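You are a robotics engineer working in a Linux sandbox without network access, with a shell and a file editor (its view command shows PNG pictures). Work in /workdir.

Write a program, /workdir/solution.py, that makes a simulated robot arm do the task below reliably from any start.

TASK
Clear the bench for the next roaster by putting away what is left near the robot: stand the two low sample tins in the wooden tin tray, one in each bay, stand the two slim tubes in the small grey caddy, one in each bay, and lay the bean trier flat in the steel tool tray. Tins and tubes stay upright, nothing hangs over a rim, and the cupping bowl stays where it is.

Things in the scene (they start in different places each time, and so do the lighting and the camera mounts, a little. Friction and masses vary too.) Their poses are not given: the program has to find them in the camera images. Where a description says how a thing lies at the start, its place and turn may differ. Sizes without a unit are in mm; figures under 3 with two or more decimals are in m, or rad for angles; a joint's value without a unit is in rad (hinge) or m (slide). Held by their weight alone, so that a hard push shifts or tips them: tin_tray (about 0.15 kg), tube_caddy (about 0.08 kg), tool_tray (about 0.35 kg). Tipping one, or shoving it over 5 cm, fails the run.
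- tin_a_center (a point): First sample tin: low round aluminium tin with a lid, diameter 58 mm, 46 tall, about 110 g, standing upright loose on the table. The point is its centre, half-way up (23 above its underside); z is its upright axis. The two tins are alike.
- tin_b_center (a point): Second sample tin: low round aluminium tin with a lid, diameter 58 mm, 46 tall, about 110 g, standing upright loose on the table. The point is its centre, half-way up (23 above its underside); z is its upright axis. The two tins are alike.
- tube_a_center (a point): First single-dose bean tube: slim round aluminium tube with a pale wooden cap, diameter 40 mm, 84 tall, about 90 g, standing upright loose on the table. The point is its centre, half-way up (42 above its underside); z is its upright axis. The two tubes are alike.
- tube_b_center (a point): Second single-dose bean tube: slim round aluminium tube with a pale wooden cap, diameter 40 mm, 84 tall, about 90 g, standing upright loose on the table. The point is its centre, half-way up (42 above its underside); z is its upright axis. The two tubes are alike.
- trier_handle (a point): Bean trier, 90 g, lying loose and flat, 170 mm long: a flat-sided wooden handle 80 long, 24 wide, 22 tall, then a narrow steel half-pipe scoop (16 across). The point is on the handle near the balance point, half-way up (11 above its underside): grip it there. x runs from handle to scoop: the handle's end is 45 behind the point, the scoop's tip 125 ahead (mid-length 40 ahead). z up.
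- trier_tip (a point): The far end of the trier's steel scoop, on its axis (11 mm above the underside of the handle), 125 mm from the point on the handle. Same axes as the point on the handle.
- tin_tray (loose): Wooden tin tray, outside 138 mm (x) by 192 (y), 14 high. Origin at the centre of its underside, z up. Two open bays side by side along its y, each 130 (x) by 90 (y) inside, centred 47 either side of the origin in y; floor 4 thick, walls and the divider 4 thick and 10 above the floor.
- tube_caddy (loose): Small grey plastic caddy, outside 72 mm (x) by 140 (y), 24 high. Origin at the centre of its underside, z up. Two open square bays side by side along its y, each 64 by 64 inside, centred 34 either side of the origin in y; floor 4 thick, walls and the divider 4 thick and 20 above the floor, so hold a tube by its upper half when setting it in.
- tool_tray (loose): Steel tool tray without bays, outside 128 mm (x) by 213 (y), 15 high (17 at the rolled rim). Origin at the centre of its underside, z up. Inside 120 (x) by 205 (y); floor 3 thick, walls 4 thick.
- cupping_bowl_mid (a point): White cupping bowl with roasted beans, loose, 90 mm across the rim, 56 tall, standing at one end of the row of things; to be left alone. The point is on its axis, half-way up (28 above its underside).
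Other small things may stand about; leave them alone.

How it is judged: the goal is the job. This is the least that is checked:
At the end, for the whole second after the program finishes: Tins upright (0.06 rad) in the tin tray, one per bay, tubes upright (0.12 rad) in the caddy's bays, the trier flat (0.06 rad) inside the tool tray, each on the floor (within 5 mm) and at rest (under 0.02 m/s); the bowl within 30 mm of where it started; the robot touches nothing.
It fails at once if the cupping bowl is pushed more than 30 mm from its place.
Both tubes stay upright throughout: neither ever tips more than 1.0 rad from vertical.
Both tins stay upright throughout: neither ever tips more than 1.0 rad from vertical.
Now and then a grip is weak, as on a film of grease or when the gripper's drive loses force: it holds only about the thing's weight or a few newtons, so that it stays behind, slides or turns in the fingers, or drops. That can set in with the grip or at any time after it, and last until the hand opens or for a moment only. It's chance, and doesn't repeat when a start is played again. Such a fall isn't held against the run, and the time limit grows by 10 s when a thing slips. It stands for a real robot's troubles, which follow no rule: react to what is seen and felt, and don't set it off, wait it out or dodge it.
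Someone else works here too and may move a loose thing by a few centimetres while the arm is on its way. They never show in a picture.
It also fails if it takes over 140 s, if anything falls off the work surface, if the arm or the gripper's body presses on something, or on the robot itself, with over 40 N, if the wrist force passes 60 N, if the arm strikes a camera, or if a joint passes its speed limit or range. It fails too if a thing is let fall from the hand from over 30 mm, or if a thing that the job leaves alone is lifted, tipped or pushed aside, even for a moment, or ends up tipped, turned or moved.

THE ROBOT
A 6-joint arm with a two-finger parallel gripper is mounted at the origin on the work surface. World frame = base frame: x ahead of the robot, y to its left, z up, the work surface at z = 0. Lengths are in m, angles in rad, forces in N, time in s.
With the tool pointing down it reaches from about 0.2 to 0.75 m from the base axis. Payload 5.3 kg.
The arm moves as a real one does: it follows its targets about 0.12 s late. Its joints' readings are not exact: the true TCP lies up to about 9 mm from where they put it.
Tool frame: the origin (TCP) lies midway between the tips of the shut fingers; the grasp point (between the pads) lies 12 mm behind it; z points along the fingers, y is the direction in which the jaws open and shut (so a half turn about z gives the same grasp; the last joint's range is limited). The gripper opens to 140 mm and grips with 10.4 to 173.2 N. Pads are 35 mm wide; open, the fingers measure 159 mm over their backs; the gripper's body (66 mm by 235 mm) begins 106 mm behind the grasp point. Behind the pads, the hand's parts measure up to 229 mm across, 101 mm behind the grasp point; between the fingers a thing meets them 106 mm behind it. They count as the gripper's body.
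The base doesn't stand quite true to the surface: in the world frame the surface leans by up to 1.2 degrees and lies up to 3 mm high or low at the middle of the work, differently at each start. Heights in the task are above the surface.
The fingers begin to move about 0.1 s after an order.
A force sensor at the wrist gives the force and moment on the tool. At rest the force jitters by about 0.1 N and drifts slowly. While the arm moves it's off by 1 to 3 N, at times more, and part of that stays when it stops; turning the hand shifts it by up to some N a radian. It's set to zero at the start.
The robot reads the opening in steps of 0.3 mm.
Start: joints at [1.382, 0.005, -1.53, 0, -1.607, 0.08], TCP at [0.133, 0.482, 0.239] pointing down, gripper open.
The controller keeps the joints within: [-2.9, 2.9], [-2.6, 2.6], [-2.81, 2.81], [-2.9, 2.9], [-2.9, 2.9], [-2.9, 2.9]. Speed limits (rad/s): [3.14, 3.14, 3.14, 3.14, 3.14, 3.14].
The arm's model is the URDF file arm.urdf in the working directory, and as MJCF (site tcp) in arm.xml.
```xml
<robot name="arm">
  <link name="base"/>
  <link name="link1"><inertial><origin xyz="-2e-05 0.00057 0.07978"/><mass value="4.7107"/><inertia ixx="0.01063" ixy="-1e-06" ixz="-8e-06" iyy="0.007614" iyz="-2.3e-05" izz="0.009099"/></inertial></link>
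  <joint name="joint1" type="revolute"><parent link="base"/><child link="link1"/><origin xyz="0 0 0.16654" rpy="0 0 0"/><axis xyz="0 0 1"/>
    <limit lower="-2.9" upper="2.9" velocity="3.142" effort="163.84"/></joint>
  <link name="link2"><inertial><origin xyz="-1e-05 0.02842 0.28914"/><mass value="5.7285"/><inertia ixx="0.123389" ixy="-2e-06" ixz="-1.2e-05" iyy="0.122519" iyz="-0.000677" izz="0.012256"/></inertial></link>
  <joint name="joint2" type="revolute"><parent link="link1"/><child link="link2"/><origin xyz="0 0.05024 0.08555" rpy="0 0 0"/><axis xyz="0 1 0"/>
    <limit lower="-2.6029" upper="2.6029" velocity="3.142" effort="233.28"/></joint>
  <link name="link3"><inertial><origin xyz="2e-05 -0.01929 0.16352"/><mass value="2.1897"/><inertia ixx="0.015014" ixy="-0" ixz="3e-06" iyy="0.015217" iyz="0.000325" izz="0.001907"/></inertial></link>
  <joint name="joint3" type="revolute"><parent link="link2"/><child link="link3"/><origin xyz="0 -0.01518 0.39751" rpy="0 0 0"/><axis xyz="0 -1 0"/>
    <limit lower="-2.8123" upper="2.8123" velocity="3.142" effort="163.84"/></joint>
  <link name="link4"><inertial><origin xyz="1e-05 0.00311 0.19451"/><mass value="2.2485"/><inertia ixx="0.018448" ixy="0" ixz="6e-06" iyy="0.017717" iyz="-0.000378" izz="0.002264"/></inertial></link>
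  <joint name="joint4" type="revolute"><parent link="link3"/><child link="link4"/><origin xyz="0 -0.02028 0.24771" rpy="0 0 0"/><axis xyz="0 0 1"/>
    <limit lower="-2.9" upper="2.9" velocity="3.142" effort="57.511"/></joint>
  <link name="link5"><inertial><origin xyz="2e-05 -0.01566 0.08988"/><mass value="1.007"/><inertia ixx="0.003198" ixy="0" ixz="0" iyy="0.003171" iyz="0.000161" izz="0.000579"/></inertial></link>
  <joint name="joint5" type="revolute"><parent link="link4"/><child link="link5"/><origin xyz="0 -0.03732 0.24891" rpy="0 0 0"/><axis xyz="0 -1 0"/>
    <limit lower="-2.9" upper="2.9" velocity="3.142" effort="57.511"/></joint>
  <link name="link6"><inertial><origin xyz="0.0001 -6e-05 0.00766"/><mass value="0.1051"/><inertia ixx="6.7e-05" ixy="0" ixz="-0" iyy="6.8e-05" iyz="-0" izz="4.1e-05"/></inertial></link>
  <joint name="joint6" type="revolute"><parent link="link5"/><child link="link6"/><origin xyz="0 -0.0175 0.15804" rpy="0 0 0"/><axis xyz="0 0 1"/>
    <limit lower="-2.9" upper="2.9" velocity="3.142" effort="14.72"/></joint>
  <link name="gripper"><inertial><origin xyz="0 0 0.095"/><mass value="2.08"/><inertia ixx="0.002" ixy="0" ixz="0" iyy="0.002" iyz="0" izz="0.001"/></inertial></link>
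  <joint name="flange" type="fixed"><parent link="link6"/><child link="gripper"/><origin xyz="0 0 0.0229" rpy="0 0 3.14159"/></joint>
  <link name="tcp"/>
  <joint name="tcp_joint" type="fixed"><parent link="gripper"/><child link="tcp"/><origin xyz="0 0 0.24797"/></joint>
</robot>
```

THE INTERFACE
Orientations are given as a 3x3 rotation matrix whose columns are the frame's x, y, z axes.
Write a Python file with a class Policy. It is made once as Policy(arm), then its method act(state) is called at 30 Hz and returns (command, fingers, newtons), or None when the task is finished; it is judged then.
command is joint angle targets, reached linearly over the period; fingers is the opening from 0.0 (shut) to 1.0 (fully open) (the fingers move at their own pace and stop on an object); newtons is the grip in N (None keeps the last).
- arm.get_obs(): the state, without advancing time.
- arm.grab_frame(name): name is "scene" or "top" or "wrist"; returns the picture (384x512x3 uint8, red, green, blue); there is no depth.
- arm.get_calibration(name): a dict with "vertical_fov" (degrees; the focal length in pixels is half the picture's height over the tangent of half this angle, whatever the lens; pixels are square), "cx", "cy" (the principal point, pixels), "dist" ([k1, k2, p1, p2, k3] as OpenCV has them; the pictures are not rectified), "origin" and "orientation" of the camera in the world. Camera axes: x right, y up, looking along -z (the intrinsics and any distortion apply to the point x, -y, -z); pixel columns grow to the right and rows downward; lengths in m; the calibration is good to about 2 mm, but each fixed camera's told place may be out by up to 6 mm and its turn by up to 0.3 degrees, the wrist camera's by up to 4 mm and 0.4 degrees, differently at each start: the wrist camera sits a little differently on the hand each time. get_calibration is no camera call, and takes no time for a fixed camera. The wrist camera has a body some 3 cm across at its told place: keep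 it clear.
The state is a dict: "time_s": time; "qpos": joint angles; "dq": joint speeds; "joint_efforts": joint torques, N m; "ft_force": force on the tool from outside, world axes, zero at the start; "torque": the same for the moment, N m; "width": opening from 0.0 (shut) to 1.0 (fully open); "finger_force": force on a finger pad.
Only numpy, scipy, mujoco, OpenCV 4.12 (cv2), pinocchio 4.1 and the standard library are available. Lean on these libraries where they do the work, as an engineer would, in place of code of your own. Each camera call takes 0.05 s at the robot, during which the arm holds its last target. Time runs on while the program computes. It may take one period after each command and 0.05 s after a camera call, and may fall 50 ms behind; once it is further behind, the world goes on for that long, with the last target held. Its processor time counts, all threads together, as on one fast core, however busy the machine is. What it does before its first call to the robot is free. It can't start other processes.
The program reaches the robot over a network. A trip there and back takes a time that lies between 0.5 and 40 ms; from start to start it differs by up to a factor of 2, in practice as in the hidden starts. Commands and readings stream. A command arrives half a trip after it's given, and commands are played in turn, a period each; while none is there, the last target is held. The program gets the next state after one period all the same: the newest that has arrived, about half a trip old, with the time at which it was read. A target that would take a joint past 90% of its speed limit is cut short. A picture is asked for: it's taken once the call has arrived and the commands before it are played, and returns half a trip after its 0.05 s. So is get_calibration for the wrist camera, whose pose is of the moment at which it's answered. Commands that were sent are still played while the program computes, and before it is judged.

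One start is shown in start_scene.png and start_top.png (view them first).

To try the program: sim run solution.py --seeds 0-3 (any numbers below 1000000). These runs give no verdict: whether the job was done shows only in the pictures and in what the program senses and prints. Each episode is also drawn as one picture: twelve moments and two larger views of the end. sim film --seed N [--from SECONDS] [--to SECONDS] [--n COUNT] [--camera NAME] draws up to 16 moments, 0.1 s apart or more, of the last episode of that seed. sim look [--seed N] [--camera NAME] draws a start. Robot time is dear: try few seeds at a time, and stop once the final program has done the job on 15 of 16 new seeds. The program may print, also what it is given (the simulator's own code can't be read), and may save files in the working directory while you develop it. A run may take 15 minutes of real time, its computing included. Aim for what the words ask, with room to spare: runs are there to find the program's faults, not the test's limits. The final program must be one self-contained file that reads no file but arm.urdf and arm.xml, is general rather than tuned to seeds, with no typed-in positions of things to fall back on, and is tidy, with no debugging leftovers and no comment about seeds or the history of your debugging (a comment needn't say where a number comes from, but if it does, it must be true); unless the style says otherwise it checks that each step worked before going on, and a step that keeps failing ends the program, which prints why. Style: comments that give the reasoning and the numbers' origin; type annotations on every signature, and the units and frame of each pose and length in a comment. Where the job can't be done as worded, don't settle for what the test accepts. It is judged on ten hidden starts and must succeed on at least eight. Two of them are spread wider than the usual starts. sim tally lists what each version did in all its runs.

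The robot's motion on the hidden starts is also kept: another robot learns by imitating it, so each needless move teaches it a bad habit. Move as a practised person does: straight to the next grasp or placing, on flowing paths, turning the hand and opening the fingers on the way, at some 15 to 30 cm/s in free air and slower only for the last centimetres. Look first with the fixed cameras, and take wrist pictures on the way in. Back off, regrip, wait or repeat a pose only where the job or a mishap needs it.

```bash
cd /workdir; ls -la; cat arm.xml; sim --help; nproc; python -V
```

View /workdir/start_scene.png

View /workdir/start_top.png

```text
total 540
drwxr-xr-x  3 agent agent   4096 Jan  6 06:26 .
drwxr-xr-x 23 root  root    4096 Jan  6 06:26 ..
-rw-r--r--  1 agent agent   3051 Jan  1  1970 arm.urdf
-rw-r--r--  1 agent agent   2087 Jan  1  1970 arm.xml
drwxr-xr-x  2 agent agent   4096 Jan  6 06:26 pics
-rw-r--r--  1 agent agent 259925 Jan  1  1970 start_scene.png
-rw-r--r--  1 agent agent 266516 Jan  1  1970 start_top.png
<mujoco model="arm">
  <compiler angle="radian" eulerseq="XYZ"/>
  <worldbody>
    <body name="link1" pos="0 0 0.16654" euler="0 0 0">
      <joint name="joint1" axis="0 0 1" range="-2.9 2.9" armature="1.57"/>
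      <inertial pos="-2e-05 0.00057 0.07978" mass="4.7107" fullinertia="0.01063 0.007614 0.009099 -1e-06 -8e-06 -2.3e-05"/>
      <body name="link2" pos="0 0.05024 0.08555" euler="0 0 0">
        <joint name="joint2" axis="0 1 0" range="-2.6029 2.6029" armature="2.55"/>
        <inertial pos="-1e-05 0.02842 0.28914" mass="5.7285" fullinertia="0.123389 0.122519 0.012256 -2e-06 -1.2e-05 -0.000677"/>
        <body name="link3" pos="0 -0.01518 0.39751" euler="0 0 0">
          <joint name="joint3" axis="0 -1 0" range="-2.8123 2.8123" armature="1.23"/>
          <inertial pos="2e-05 -0.01929 0.16352" mass="2.1897" fullinertia="0.015014 0.015217 0.001907 -0 3e-06 0.000325"/>
          <body name="link4" pos="0 -0.02028 0.24771" euler="0 0 0">
            <joint name="joint4" axis="0 0 1" range="-2.9 2.9" armature="0.925"/>
            <inertial pos="1e-05 0.00311 0.19451" mass="2.2485" fullinertia="0.018448 0.017717 0.002264 0 6e-06 -0.000378"/>
            <body name="link5" pos="0 -0.03732 0.24891" euler="0 0 0">
              <joint name="joint5" axis="0 -1 0" range="-2.9 2.9" armature="0.309"/>
              <inertial pos="2e-05 -0.01566 0.08988" mass="1.007" fullinertia="0.003198 0.003171 0.000579 0 0 0.000161"/>
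              <body name="link6" pos="0 -0.0175 0.15804" euler="0 0 0">
                <joint name="joint6" axis="0 0 1" range="-2.9 2.9" armature="0.0973"/>
                <inertial pos="0.0001 -6e-05 0.00766" mass="0.1051" fullinertia="6.7e-05 6.8e-05 4.1e-05 0 -0 -0"/>
                <body name="gripper" pos="0 0 0.0229" euler="0 0 3.14159">
                  <inertial pos="0 0 0.095" mass="2.08" diaginertia="0.002 0.002 0.001"/>
                  <site name="tcp" pos="0 0 0.24797"/>
                </body>
              </body>
            </body>
          </body>
        </body>
      </body>
    </body>
  </worldbody>
</mujoco>usage: sim [-h] {run,look,film,tally} ...

positional arguments:
  {run,look,film,tally}

options:
  -h, --help            show this help message and exit
4
Python 3.13.15
```

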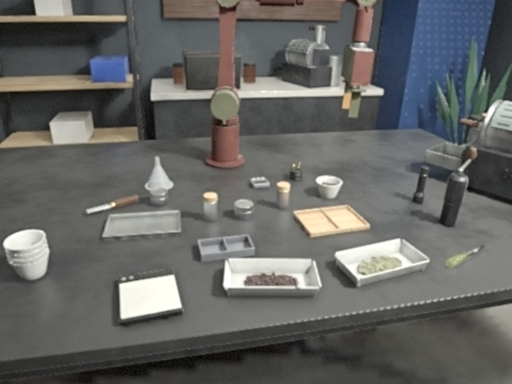

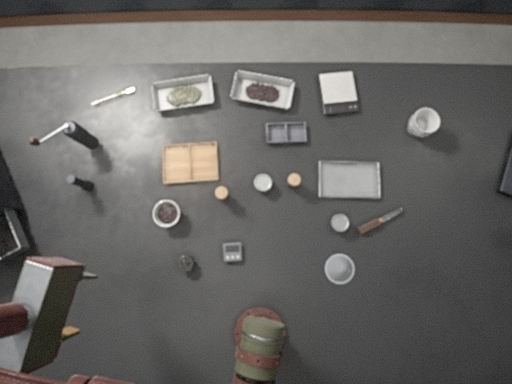

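```bash
cd /workdir; for c in run look film tally; do sim $c --help; done; ls pics; sim look --seed 1; sim look --seed 1 --camera wrist; ls pics
```

```text
usage: sim run [-h] [--seeds SEEDS] [--film] program

positional arguments:
  program

options:
  -h, --help     show this help message and exit
  --seeds SEEDS
  --film
usage: sim look [-h] [--seed SEED] [--camera CAMERA]

options:
  -h, --help       show this help message and exit
  --seed SEED
  --camera CAMERA
usage: sim film [-h] [--seed SEED] [--from START] [--to STOP] [--n N]
                [--camera CAMERA]

options:
  -h, --help       show this help message and exit
  --seed SEED
  --from START
  --to STOP
  --n N
  --camera CAMERA
usage: sim tally [-h] [program]

positional arguments:
  program

options:
  -h, --help  show this help message and exit
picture: /workdir/pics/look_1.png
picture: /workdir/pics/look_2.png
look_1.png
look_2.png
```

```bash
cd /workdir; mkdir -p data; cat > probe.py <<'E'
import numpy as np, cv2, pickle, os, time
class Policy:
    def __init__(s, arm):
        s.arm=arm
    def act(s, st):
        d={'st':st}
        for n in ['scene','top','wrist']:
            d[n]=s.arm.grab_frame(n); d[n+'_cal']=s.arm.get_calibration(n)
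        d['top2']=s.arm.grab_frame('top')
        k=len([f for f in os.listdir('/workdir/data') if f.startswith('p')])
        pickle.dump(d,open('/workdir/data/p%d_%d.pkl'%(k,int(abs(d['top_cal']['origin'][0])*1e6)),'wb'))
        print({k:v for k,v in d.items() if 'cal' in k or k=='st'}, s.arm.get_obs()['time_s'])
        return None
E
time sim run probe.py --seeds 0-1; ls data pics
```

View /workdir/pics/look_1.png

View /workdir/pics/look_2.png

```text
seed 0: ran (1.51 s)
  peaks (forces smoothed over 0.04 s; joint_speed as a share of its limit): {'wrist_N': 0.08, 'joint_speed': 0.0}
  printed:
    {'st': {'time_s': 0.0, 'qpos': array([ 1.38219429e+00,  5.60273519e-03, -1.53023036e+00,  1.66818107e-04,
           -1.60668575e+00,  8.01831849e-02]), 'dq': array([ 0.00057603, -0.0003375 , -0.00183377, -0.00069644, -0.000789  ,
           -0.0001768 ]), 'joint_efforts': array([-3.03973187e-02, -2.91461098e+01,  3.42086952e+01, -2.17780467e+00,
           -1.73301227e-01,  4.60109276e-03]), 'ft_force': array([0., 0., 0.]), 'torque': array([-7.03988393e-05, -9.90534160e-04,  5.99184415e-04]), 'finger_force': 0.0, 'width': 0.9996436208125444}, 'scene_cal': {'vertical_fov': 51.7020333834662, 'cx': 250.91931997329598, 'cy': 190.30588689641579, 'dist': array([-0.04778154,  0.        ,  0.        ,  0.        ,  0.        ]), 'origin': array([ 1.5715062 , -0.25618408,  0.59285144]), 'orientation': array([[ 0.22444004, -0.42334193,  0.87772905],
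           [ 0.97435084,  0.08238241, -0.20941247],
           [ 0.01634364,  0.90221658,  0.43097348]])}, 'top_cal': {'vertical_fov': 57.739768239855124, 'cx': 261.9157938982543, 'cy': 190.81059614255489, 'dist': array([-0.05554601,  0.        ,  0.        ,  0.        ,  0.        ]), 'origin': array([ 0.25917943, -0.02018328,  1.17799955]), 'orientation': array([[-0.02607006,  0.97912505, -0.20157996],
           [-0.99957203, -0.02820915, -0.00774571],
           [-0.01327041,  0.20129176,  0.97944143]])}, 'wrist_cal': {'vertical_fov': 53.66814061694234, 'cx': 254.44906340798556, 'cy': 186.07811602469647, 'dist': array([0.01827673, 0.        , 0.        , 0.        , 0.        ]), 'origin': array([0.15837613, 0.56244656, 0.44601295]), 'orientation': array([[ 9.63982184e-01,  2.56838592e-01,  6.90817325e-02],
           [-2.65966037e-01,  9.30265194e-01,  2.52722646e-01],
           [ 6.44597194e-04, -2.61993523e-01,  9.65069416e-01]])}} 0.2083
seed 1: ran (1.51 s)
  peaks (forces smoothed over 0.04 s; joint_speed as a share of its limit): {'wrist_N': 0.04, 'joint_speed': 0.0}
  printed:
    {'st': {'time_s': 0.0, 'qpos': array([ 1.38221058e+00,  5.60540547e-03, -1.53024044e+00,  1.67884819e-04,
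           -1.60669166e+00,  8.02040553e-02]), 'dq': array([-1.79158094e-04,  2.39436731e-04, -1.14834739e-03, -4.49498174e-06,
            1.71840103e-03,  9.35631295e-04]), 'joint_efforts': array([-4.86826693e-01, -3.26063507e+01,  3.42869123e+01, -2.29592848e+00,
           -6.05595776e-02,  1.05934602e-02]), 'ft_force': array([0., 0., 0.]), 'torque': array([0.01148085, 0.00765346, 0.00432611]), 'finger_force': 0.0, 'width': 0.9996436208125444}, 'scene_cal': {'vertical_fov': 51.7020333834662, 'cx': 250.91931997329598, 'cy': 190.30588689641579, 'dist': array([-0.04778154,  0.        ,  0.        ,  0.        ,  0.        ]), 'origin': array([ 1.58355474, -0.27263714,  0.53855869]), 'orientation': array([[ 0.24676445, -0.38461308,  0.88948305],
           [ 0.96907339,  0.0960282 , -0.22732211],
           [ 0.0020156 ,  0.91806937,  0.39641464]])}, 'top_cal': {'vertical_fov': 57.739768239855124, 'cx': 261.9157938982543, 'cy': 190.81059614255489, 'dist': array([-0.05554601,  0.        ,  0.        ,  0.        ,  0.        ]), 'origin': array([0.26024251, 0.00449909, 1.2008282 ]), 'orientation': array([[-0.04111669,  0.98041425, -0.19260663],
           [-0.9991335 , -0.04159006,  0.00158653],
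           [-0.00645506,  0.19250497,  0.98127477]])}, 'wrist_cal': {'vertical_fov': 53.66814061694234, 'cx': 254.44906340798556, 'cy': 186.07811602469647, 'dist': array([0.01827673, 0.        , 0.        , 0.        , 0.        ]), 'origin': array([0.15836918, 0.56244573, 0.44601647]), 'orientation': array([[ 9.63984547e-01,  2.56827803e-01,  6.90888687e-02],
           [-2.65957494e-01,  9.30267166e-01,  2.52724380e-01],
           [ 6.35541299e-04, -2.61997100e-01,  9.65068451e-01]])}} 0.2083
2 run
data:
p0_260242.pkl
p1_259179.pkl

pics:
look_1.png
look_2.png

real	0m12.503s
user	0m0.070s
sys	0m0.031s
```

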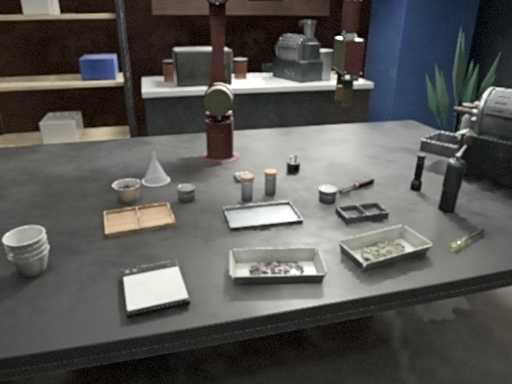

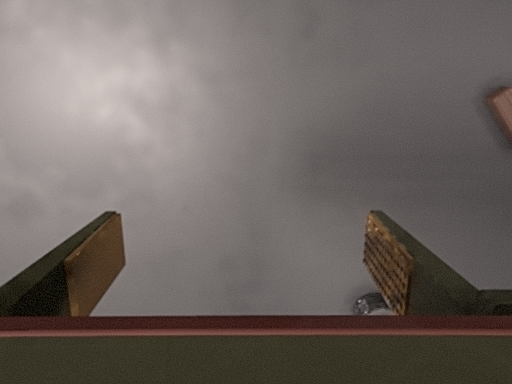

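```bash
cd /workdir; rm data/*; cat > probe.py <<'E'
import numpy as np, cv2, pickle, os, time
class Policy:
    def __init__(s, arm):
        s.arm=arm
    def act(s, st):
        d={'st':st}
        for n in ['scene','top','wrist']:
            d[n]=s.arm.grab_frame(n); d[n+'_cal']=s.arm.get_calibration(n)
        d['top2']=s.arm.grab_frame('top')
        k=int(abs(d['top_cal']['origin'][0])*1e7)
        pickle.dump(d,open('/workdir/data/t%d.pkl'%k,'wb'))
        print('ID',k)
        return None
E
sim run probe.py --seeds 0-23 > probe.log; python - <<'E'
import re,os
t=open('probe.log').read()
for s,k in re.findall(r'seed (\d+):.*?ID (\d+)',t,re.S): os.rename(f'data/t{k}.pkl',f'data/s{s}.pkl')
import pickle,cv2,numpy as np
for cam,box in (('top',(40,300,60,460)),('scene',(110,330,50,450))):
  for j in range(2):
    ims=[]
    for s in range(12*j,12*j+12):
        im=pickle.load(open(f'data/s{s}.pkl','rb'))[cam][box[0]:box[1],box[2]:box[3],::-1]
        im=cv2.resize(im,None,fx=1.6,fy=1.6,interpolation=cv2.INTER_CUBIC); cv2.putText(im,str(s),(5,25),0,0.8,(0,255,255),2); ims.append(im)
    cv2.imwrite(f'pics/{cam}{j}.png',np.vstack([np.hstack(ims[i:i+3]) for i in range(0,12,3)]))
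E
```

View /workdir/pics/top0.png

View /workdir/pics/top1.png

View /workdir/pics/scene0.png

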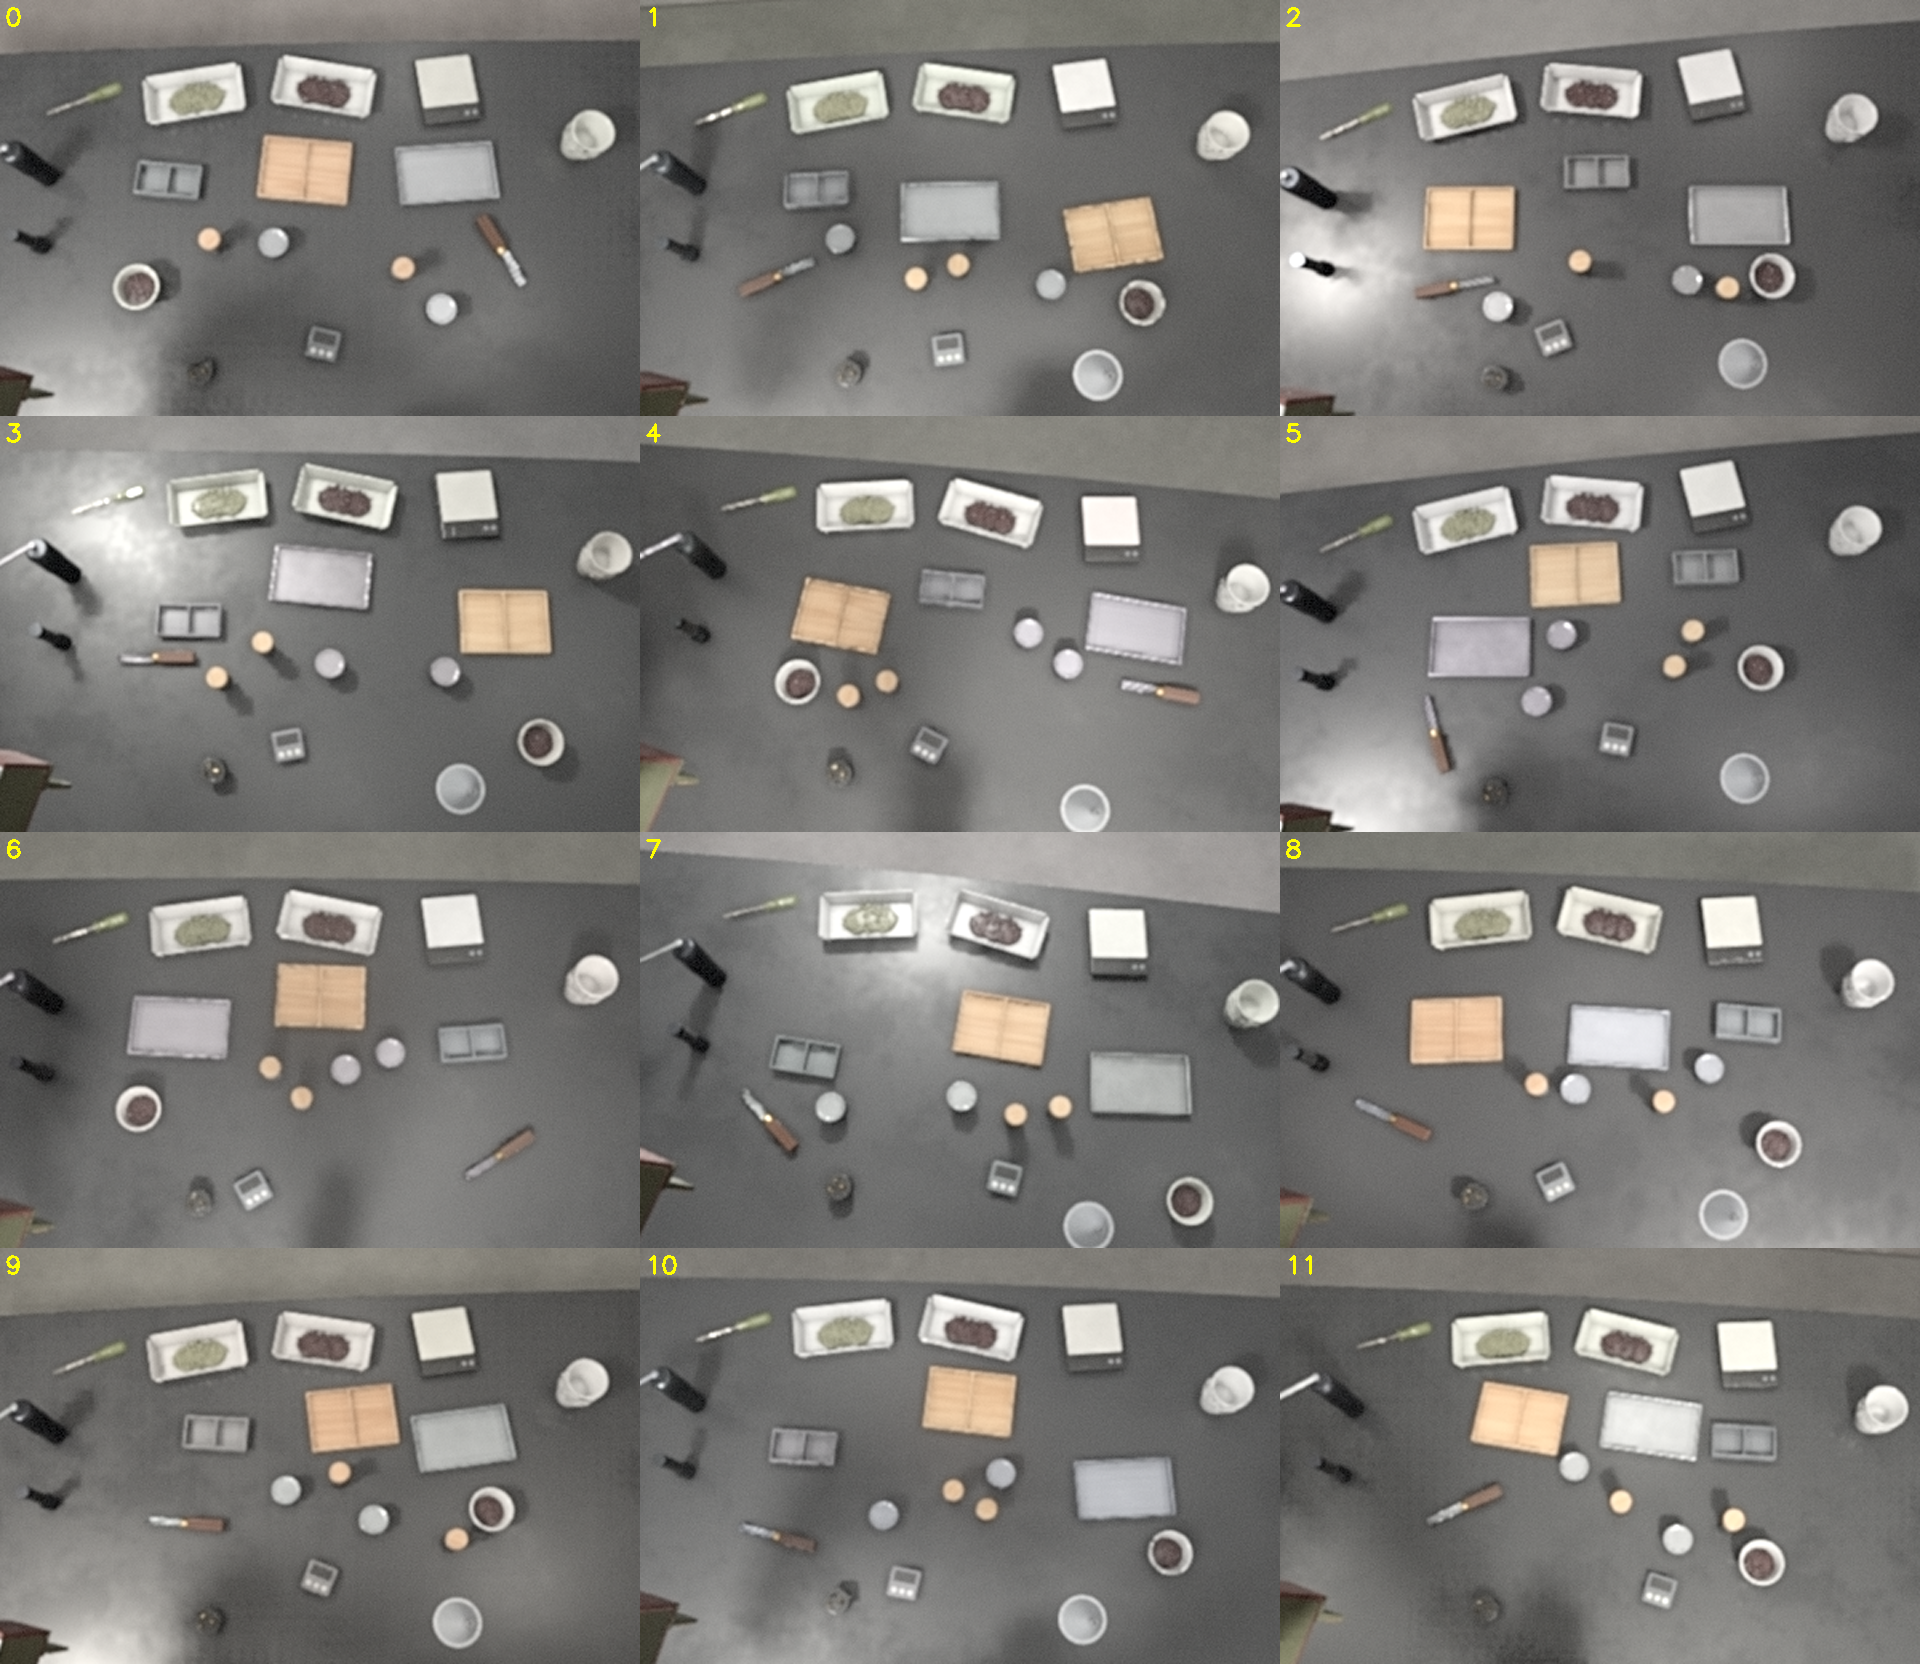

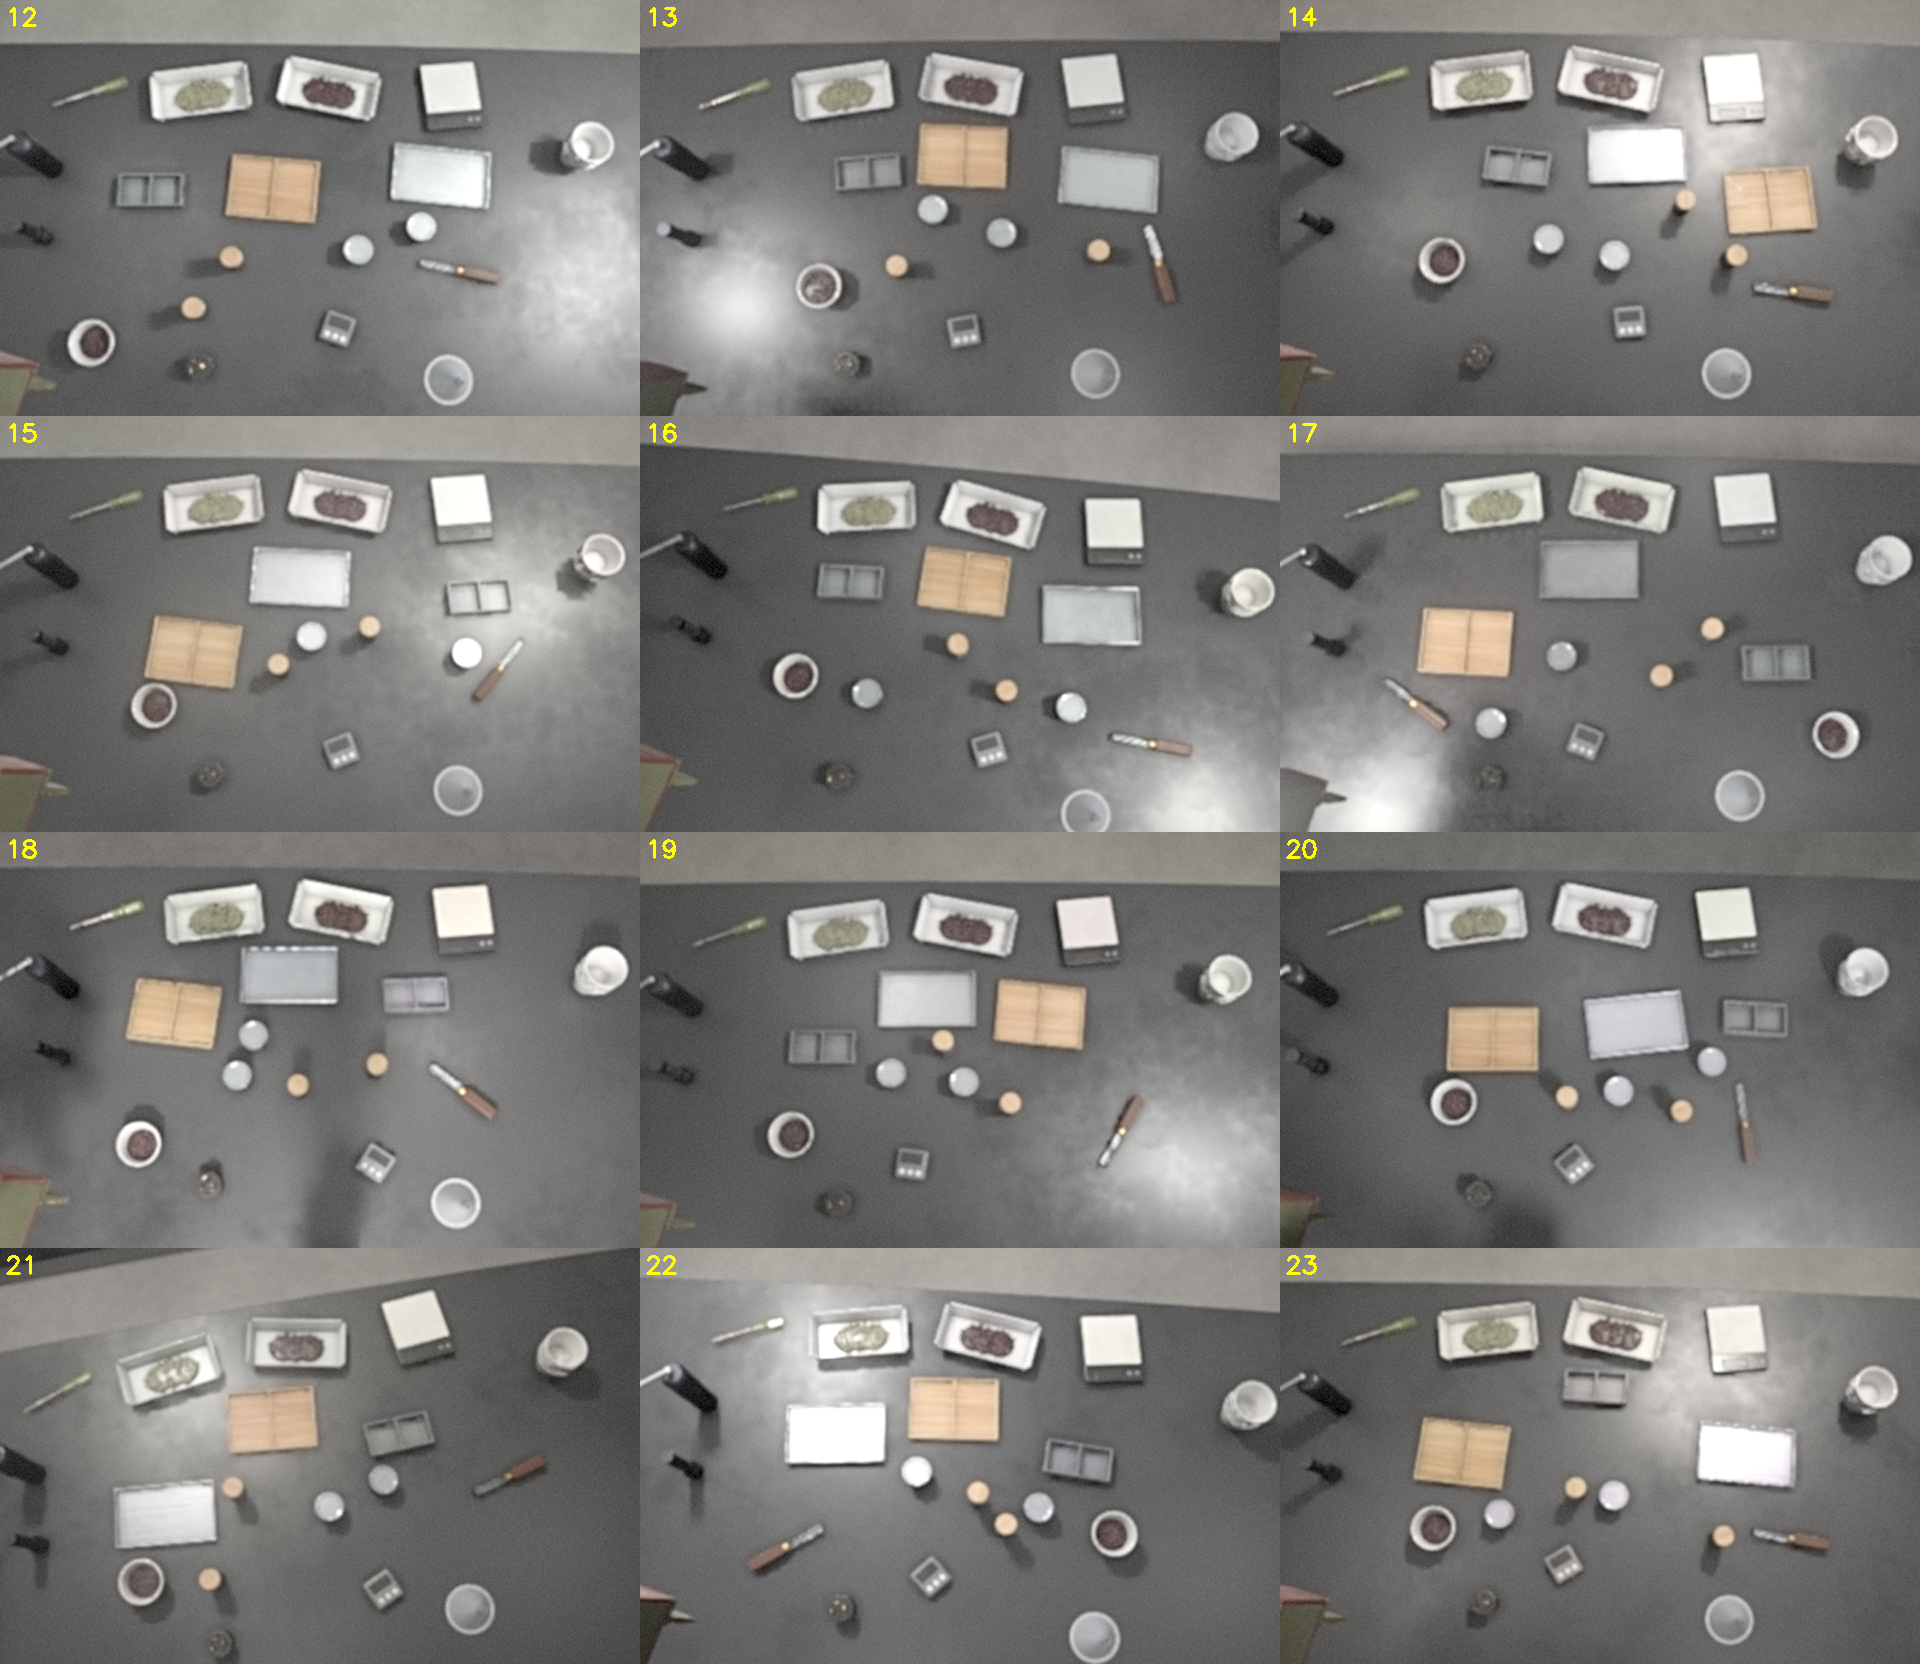

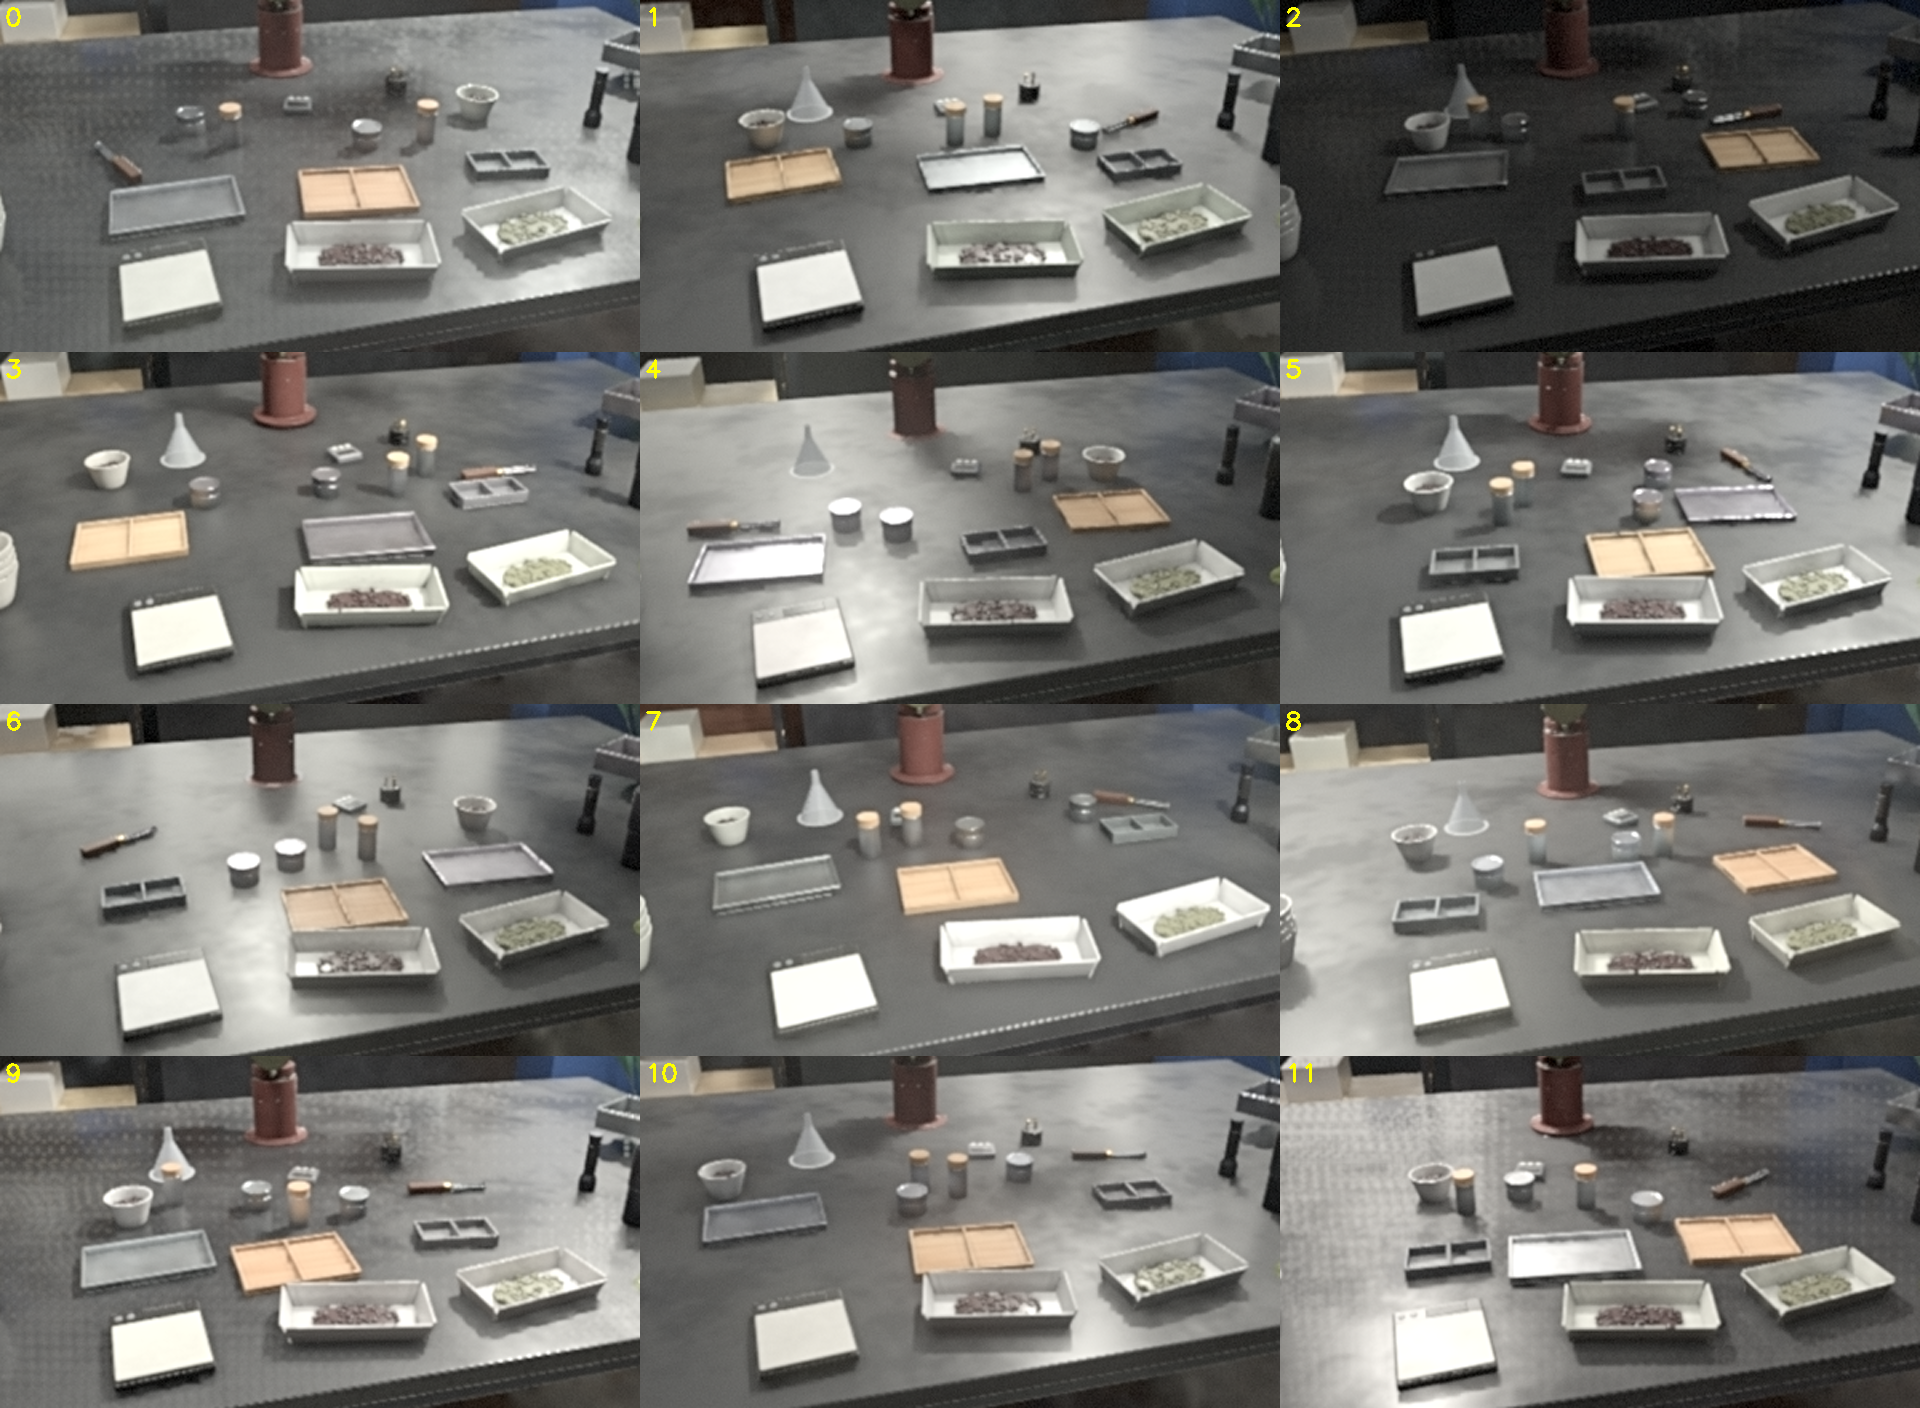

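```bash
cd /workdir; cat > t0.py <<'E'
import pickle,cv2,numpy as np
def proj(cal,P):
    f=192/np.tan(np.radians(cal['vertical_fov'])/2)
    c=(P-cal['origin'])@cal['orientation']; x=c[...,0]/-c[...,2]; y=c[...,1]/c[...,2]
    k=1+cal['dist'][0]*(x*x+y*y)
    return np.stack([f*x*k+cal['cx'],f*y*k+cal['cy']],-1).astype(np.float32)
ims=[]
for s in (15,21):
    d=pickle.load(open(f'data/s{s}.pkl','rb'))
    X,Y=np.meshgrid(np.arange(.9,.1,-.001),np.arange(.75,-.75,-.001),indexing='ij')
    m=proj(d['top_cal'],np.stack([X,Y,0*X+.015],-1))
    im=cv2.remap(d['top'][...,::-1],m,None,cv2.INTER_CUBIC)
    for i in range(0,800,100): cv2.putText(im,'%.1f'%(.9-i/1000),(0,i),0,.5,(0,255,255))
    for i in range(50,1500,100): cv2.putText(im,'|%.1f'%(.75-i/1000),(i,790),0,.5,(0,255,255))
    ims.append(im)
cv2.imwrite('pics/a.png',np.vstack(ims))
ims=[pickle.load(open(f'data/s{s}.pkl','rb'))['wrist'][...,::-1] for s in range(12)]
cv2.imwrite('pics/b.png',np.vstack([np.hstack(ims[i:i+3]) for i in range(0,12,3)]))
E
python t0.py
```

View /workdir/pics/a.png

View /workdir/pics/b.png

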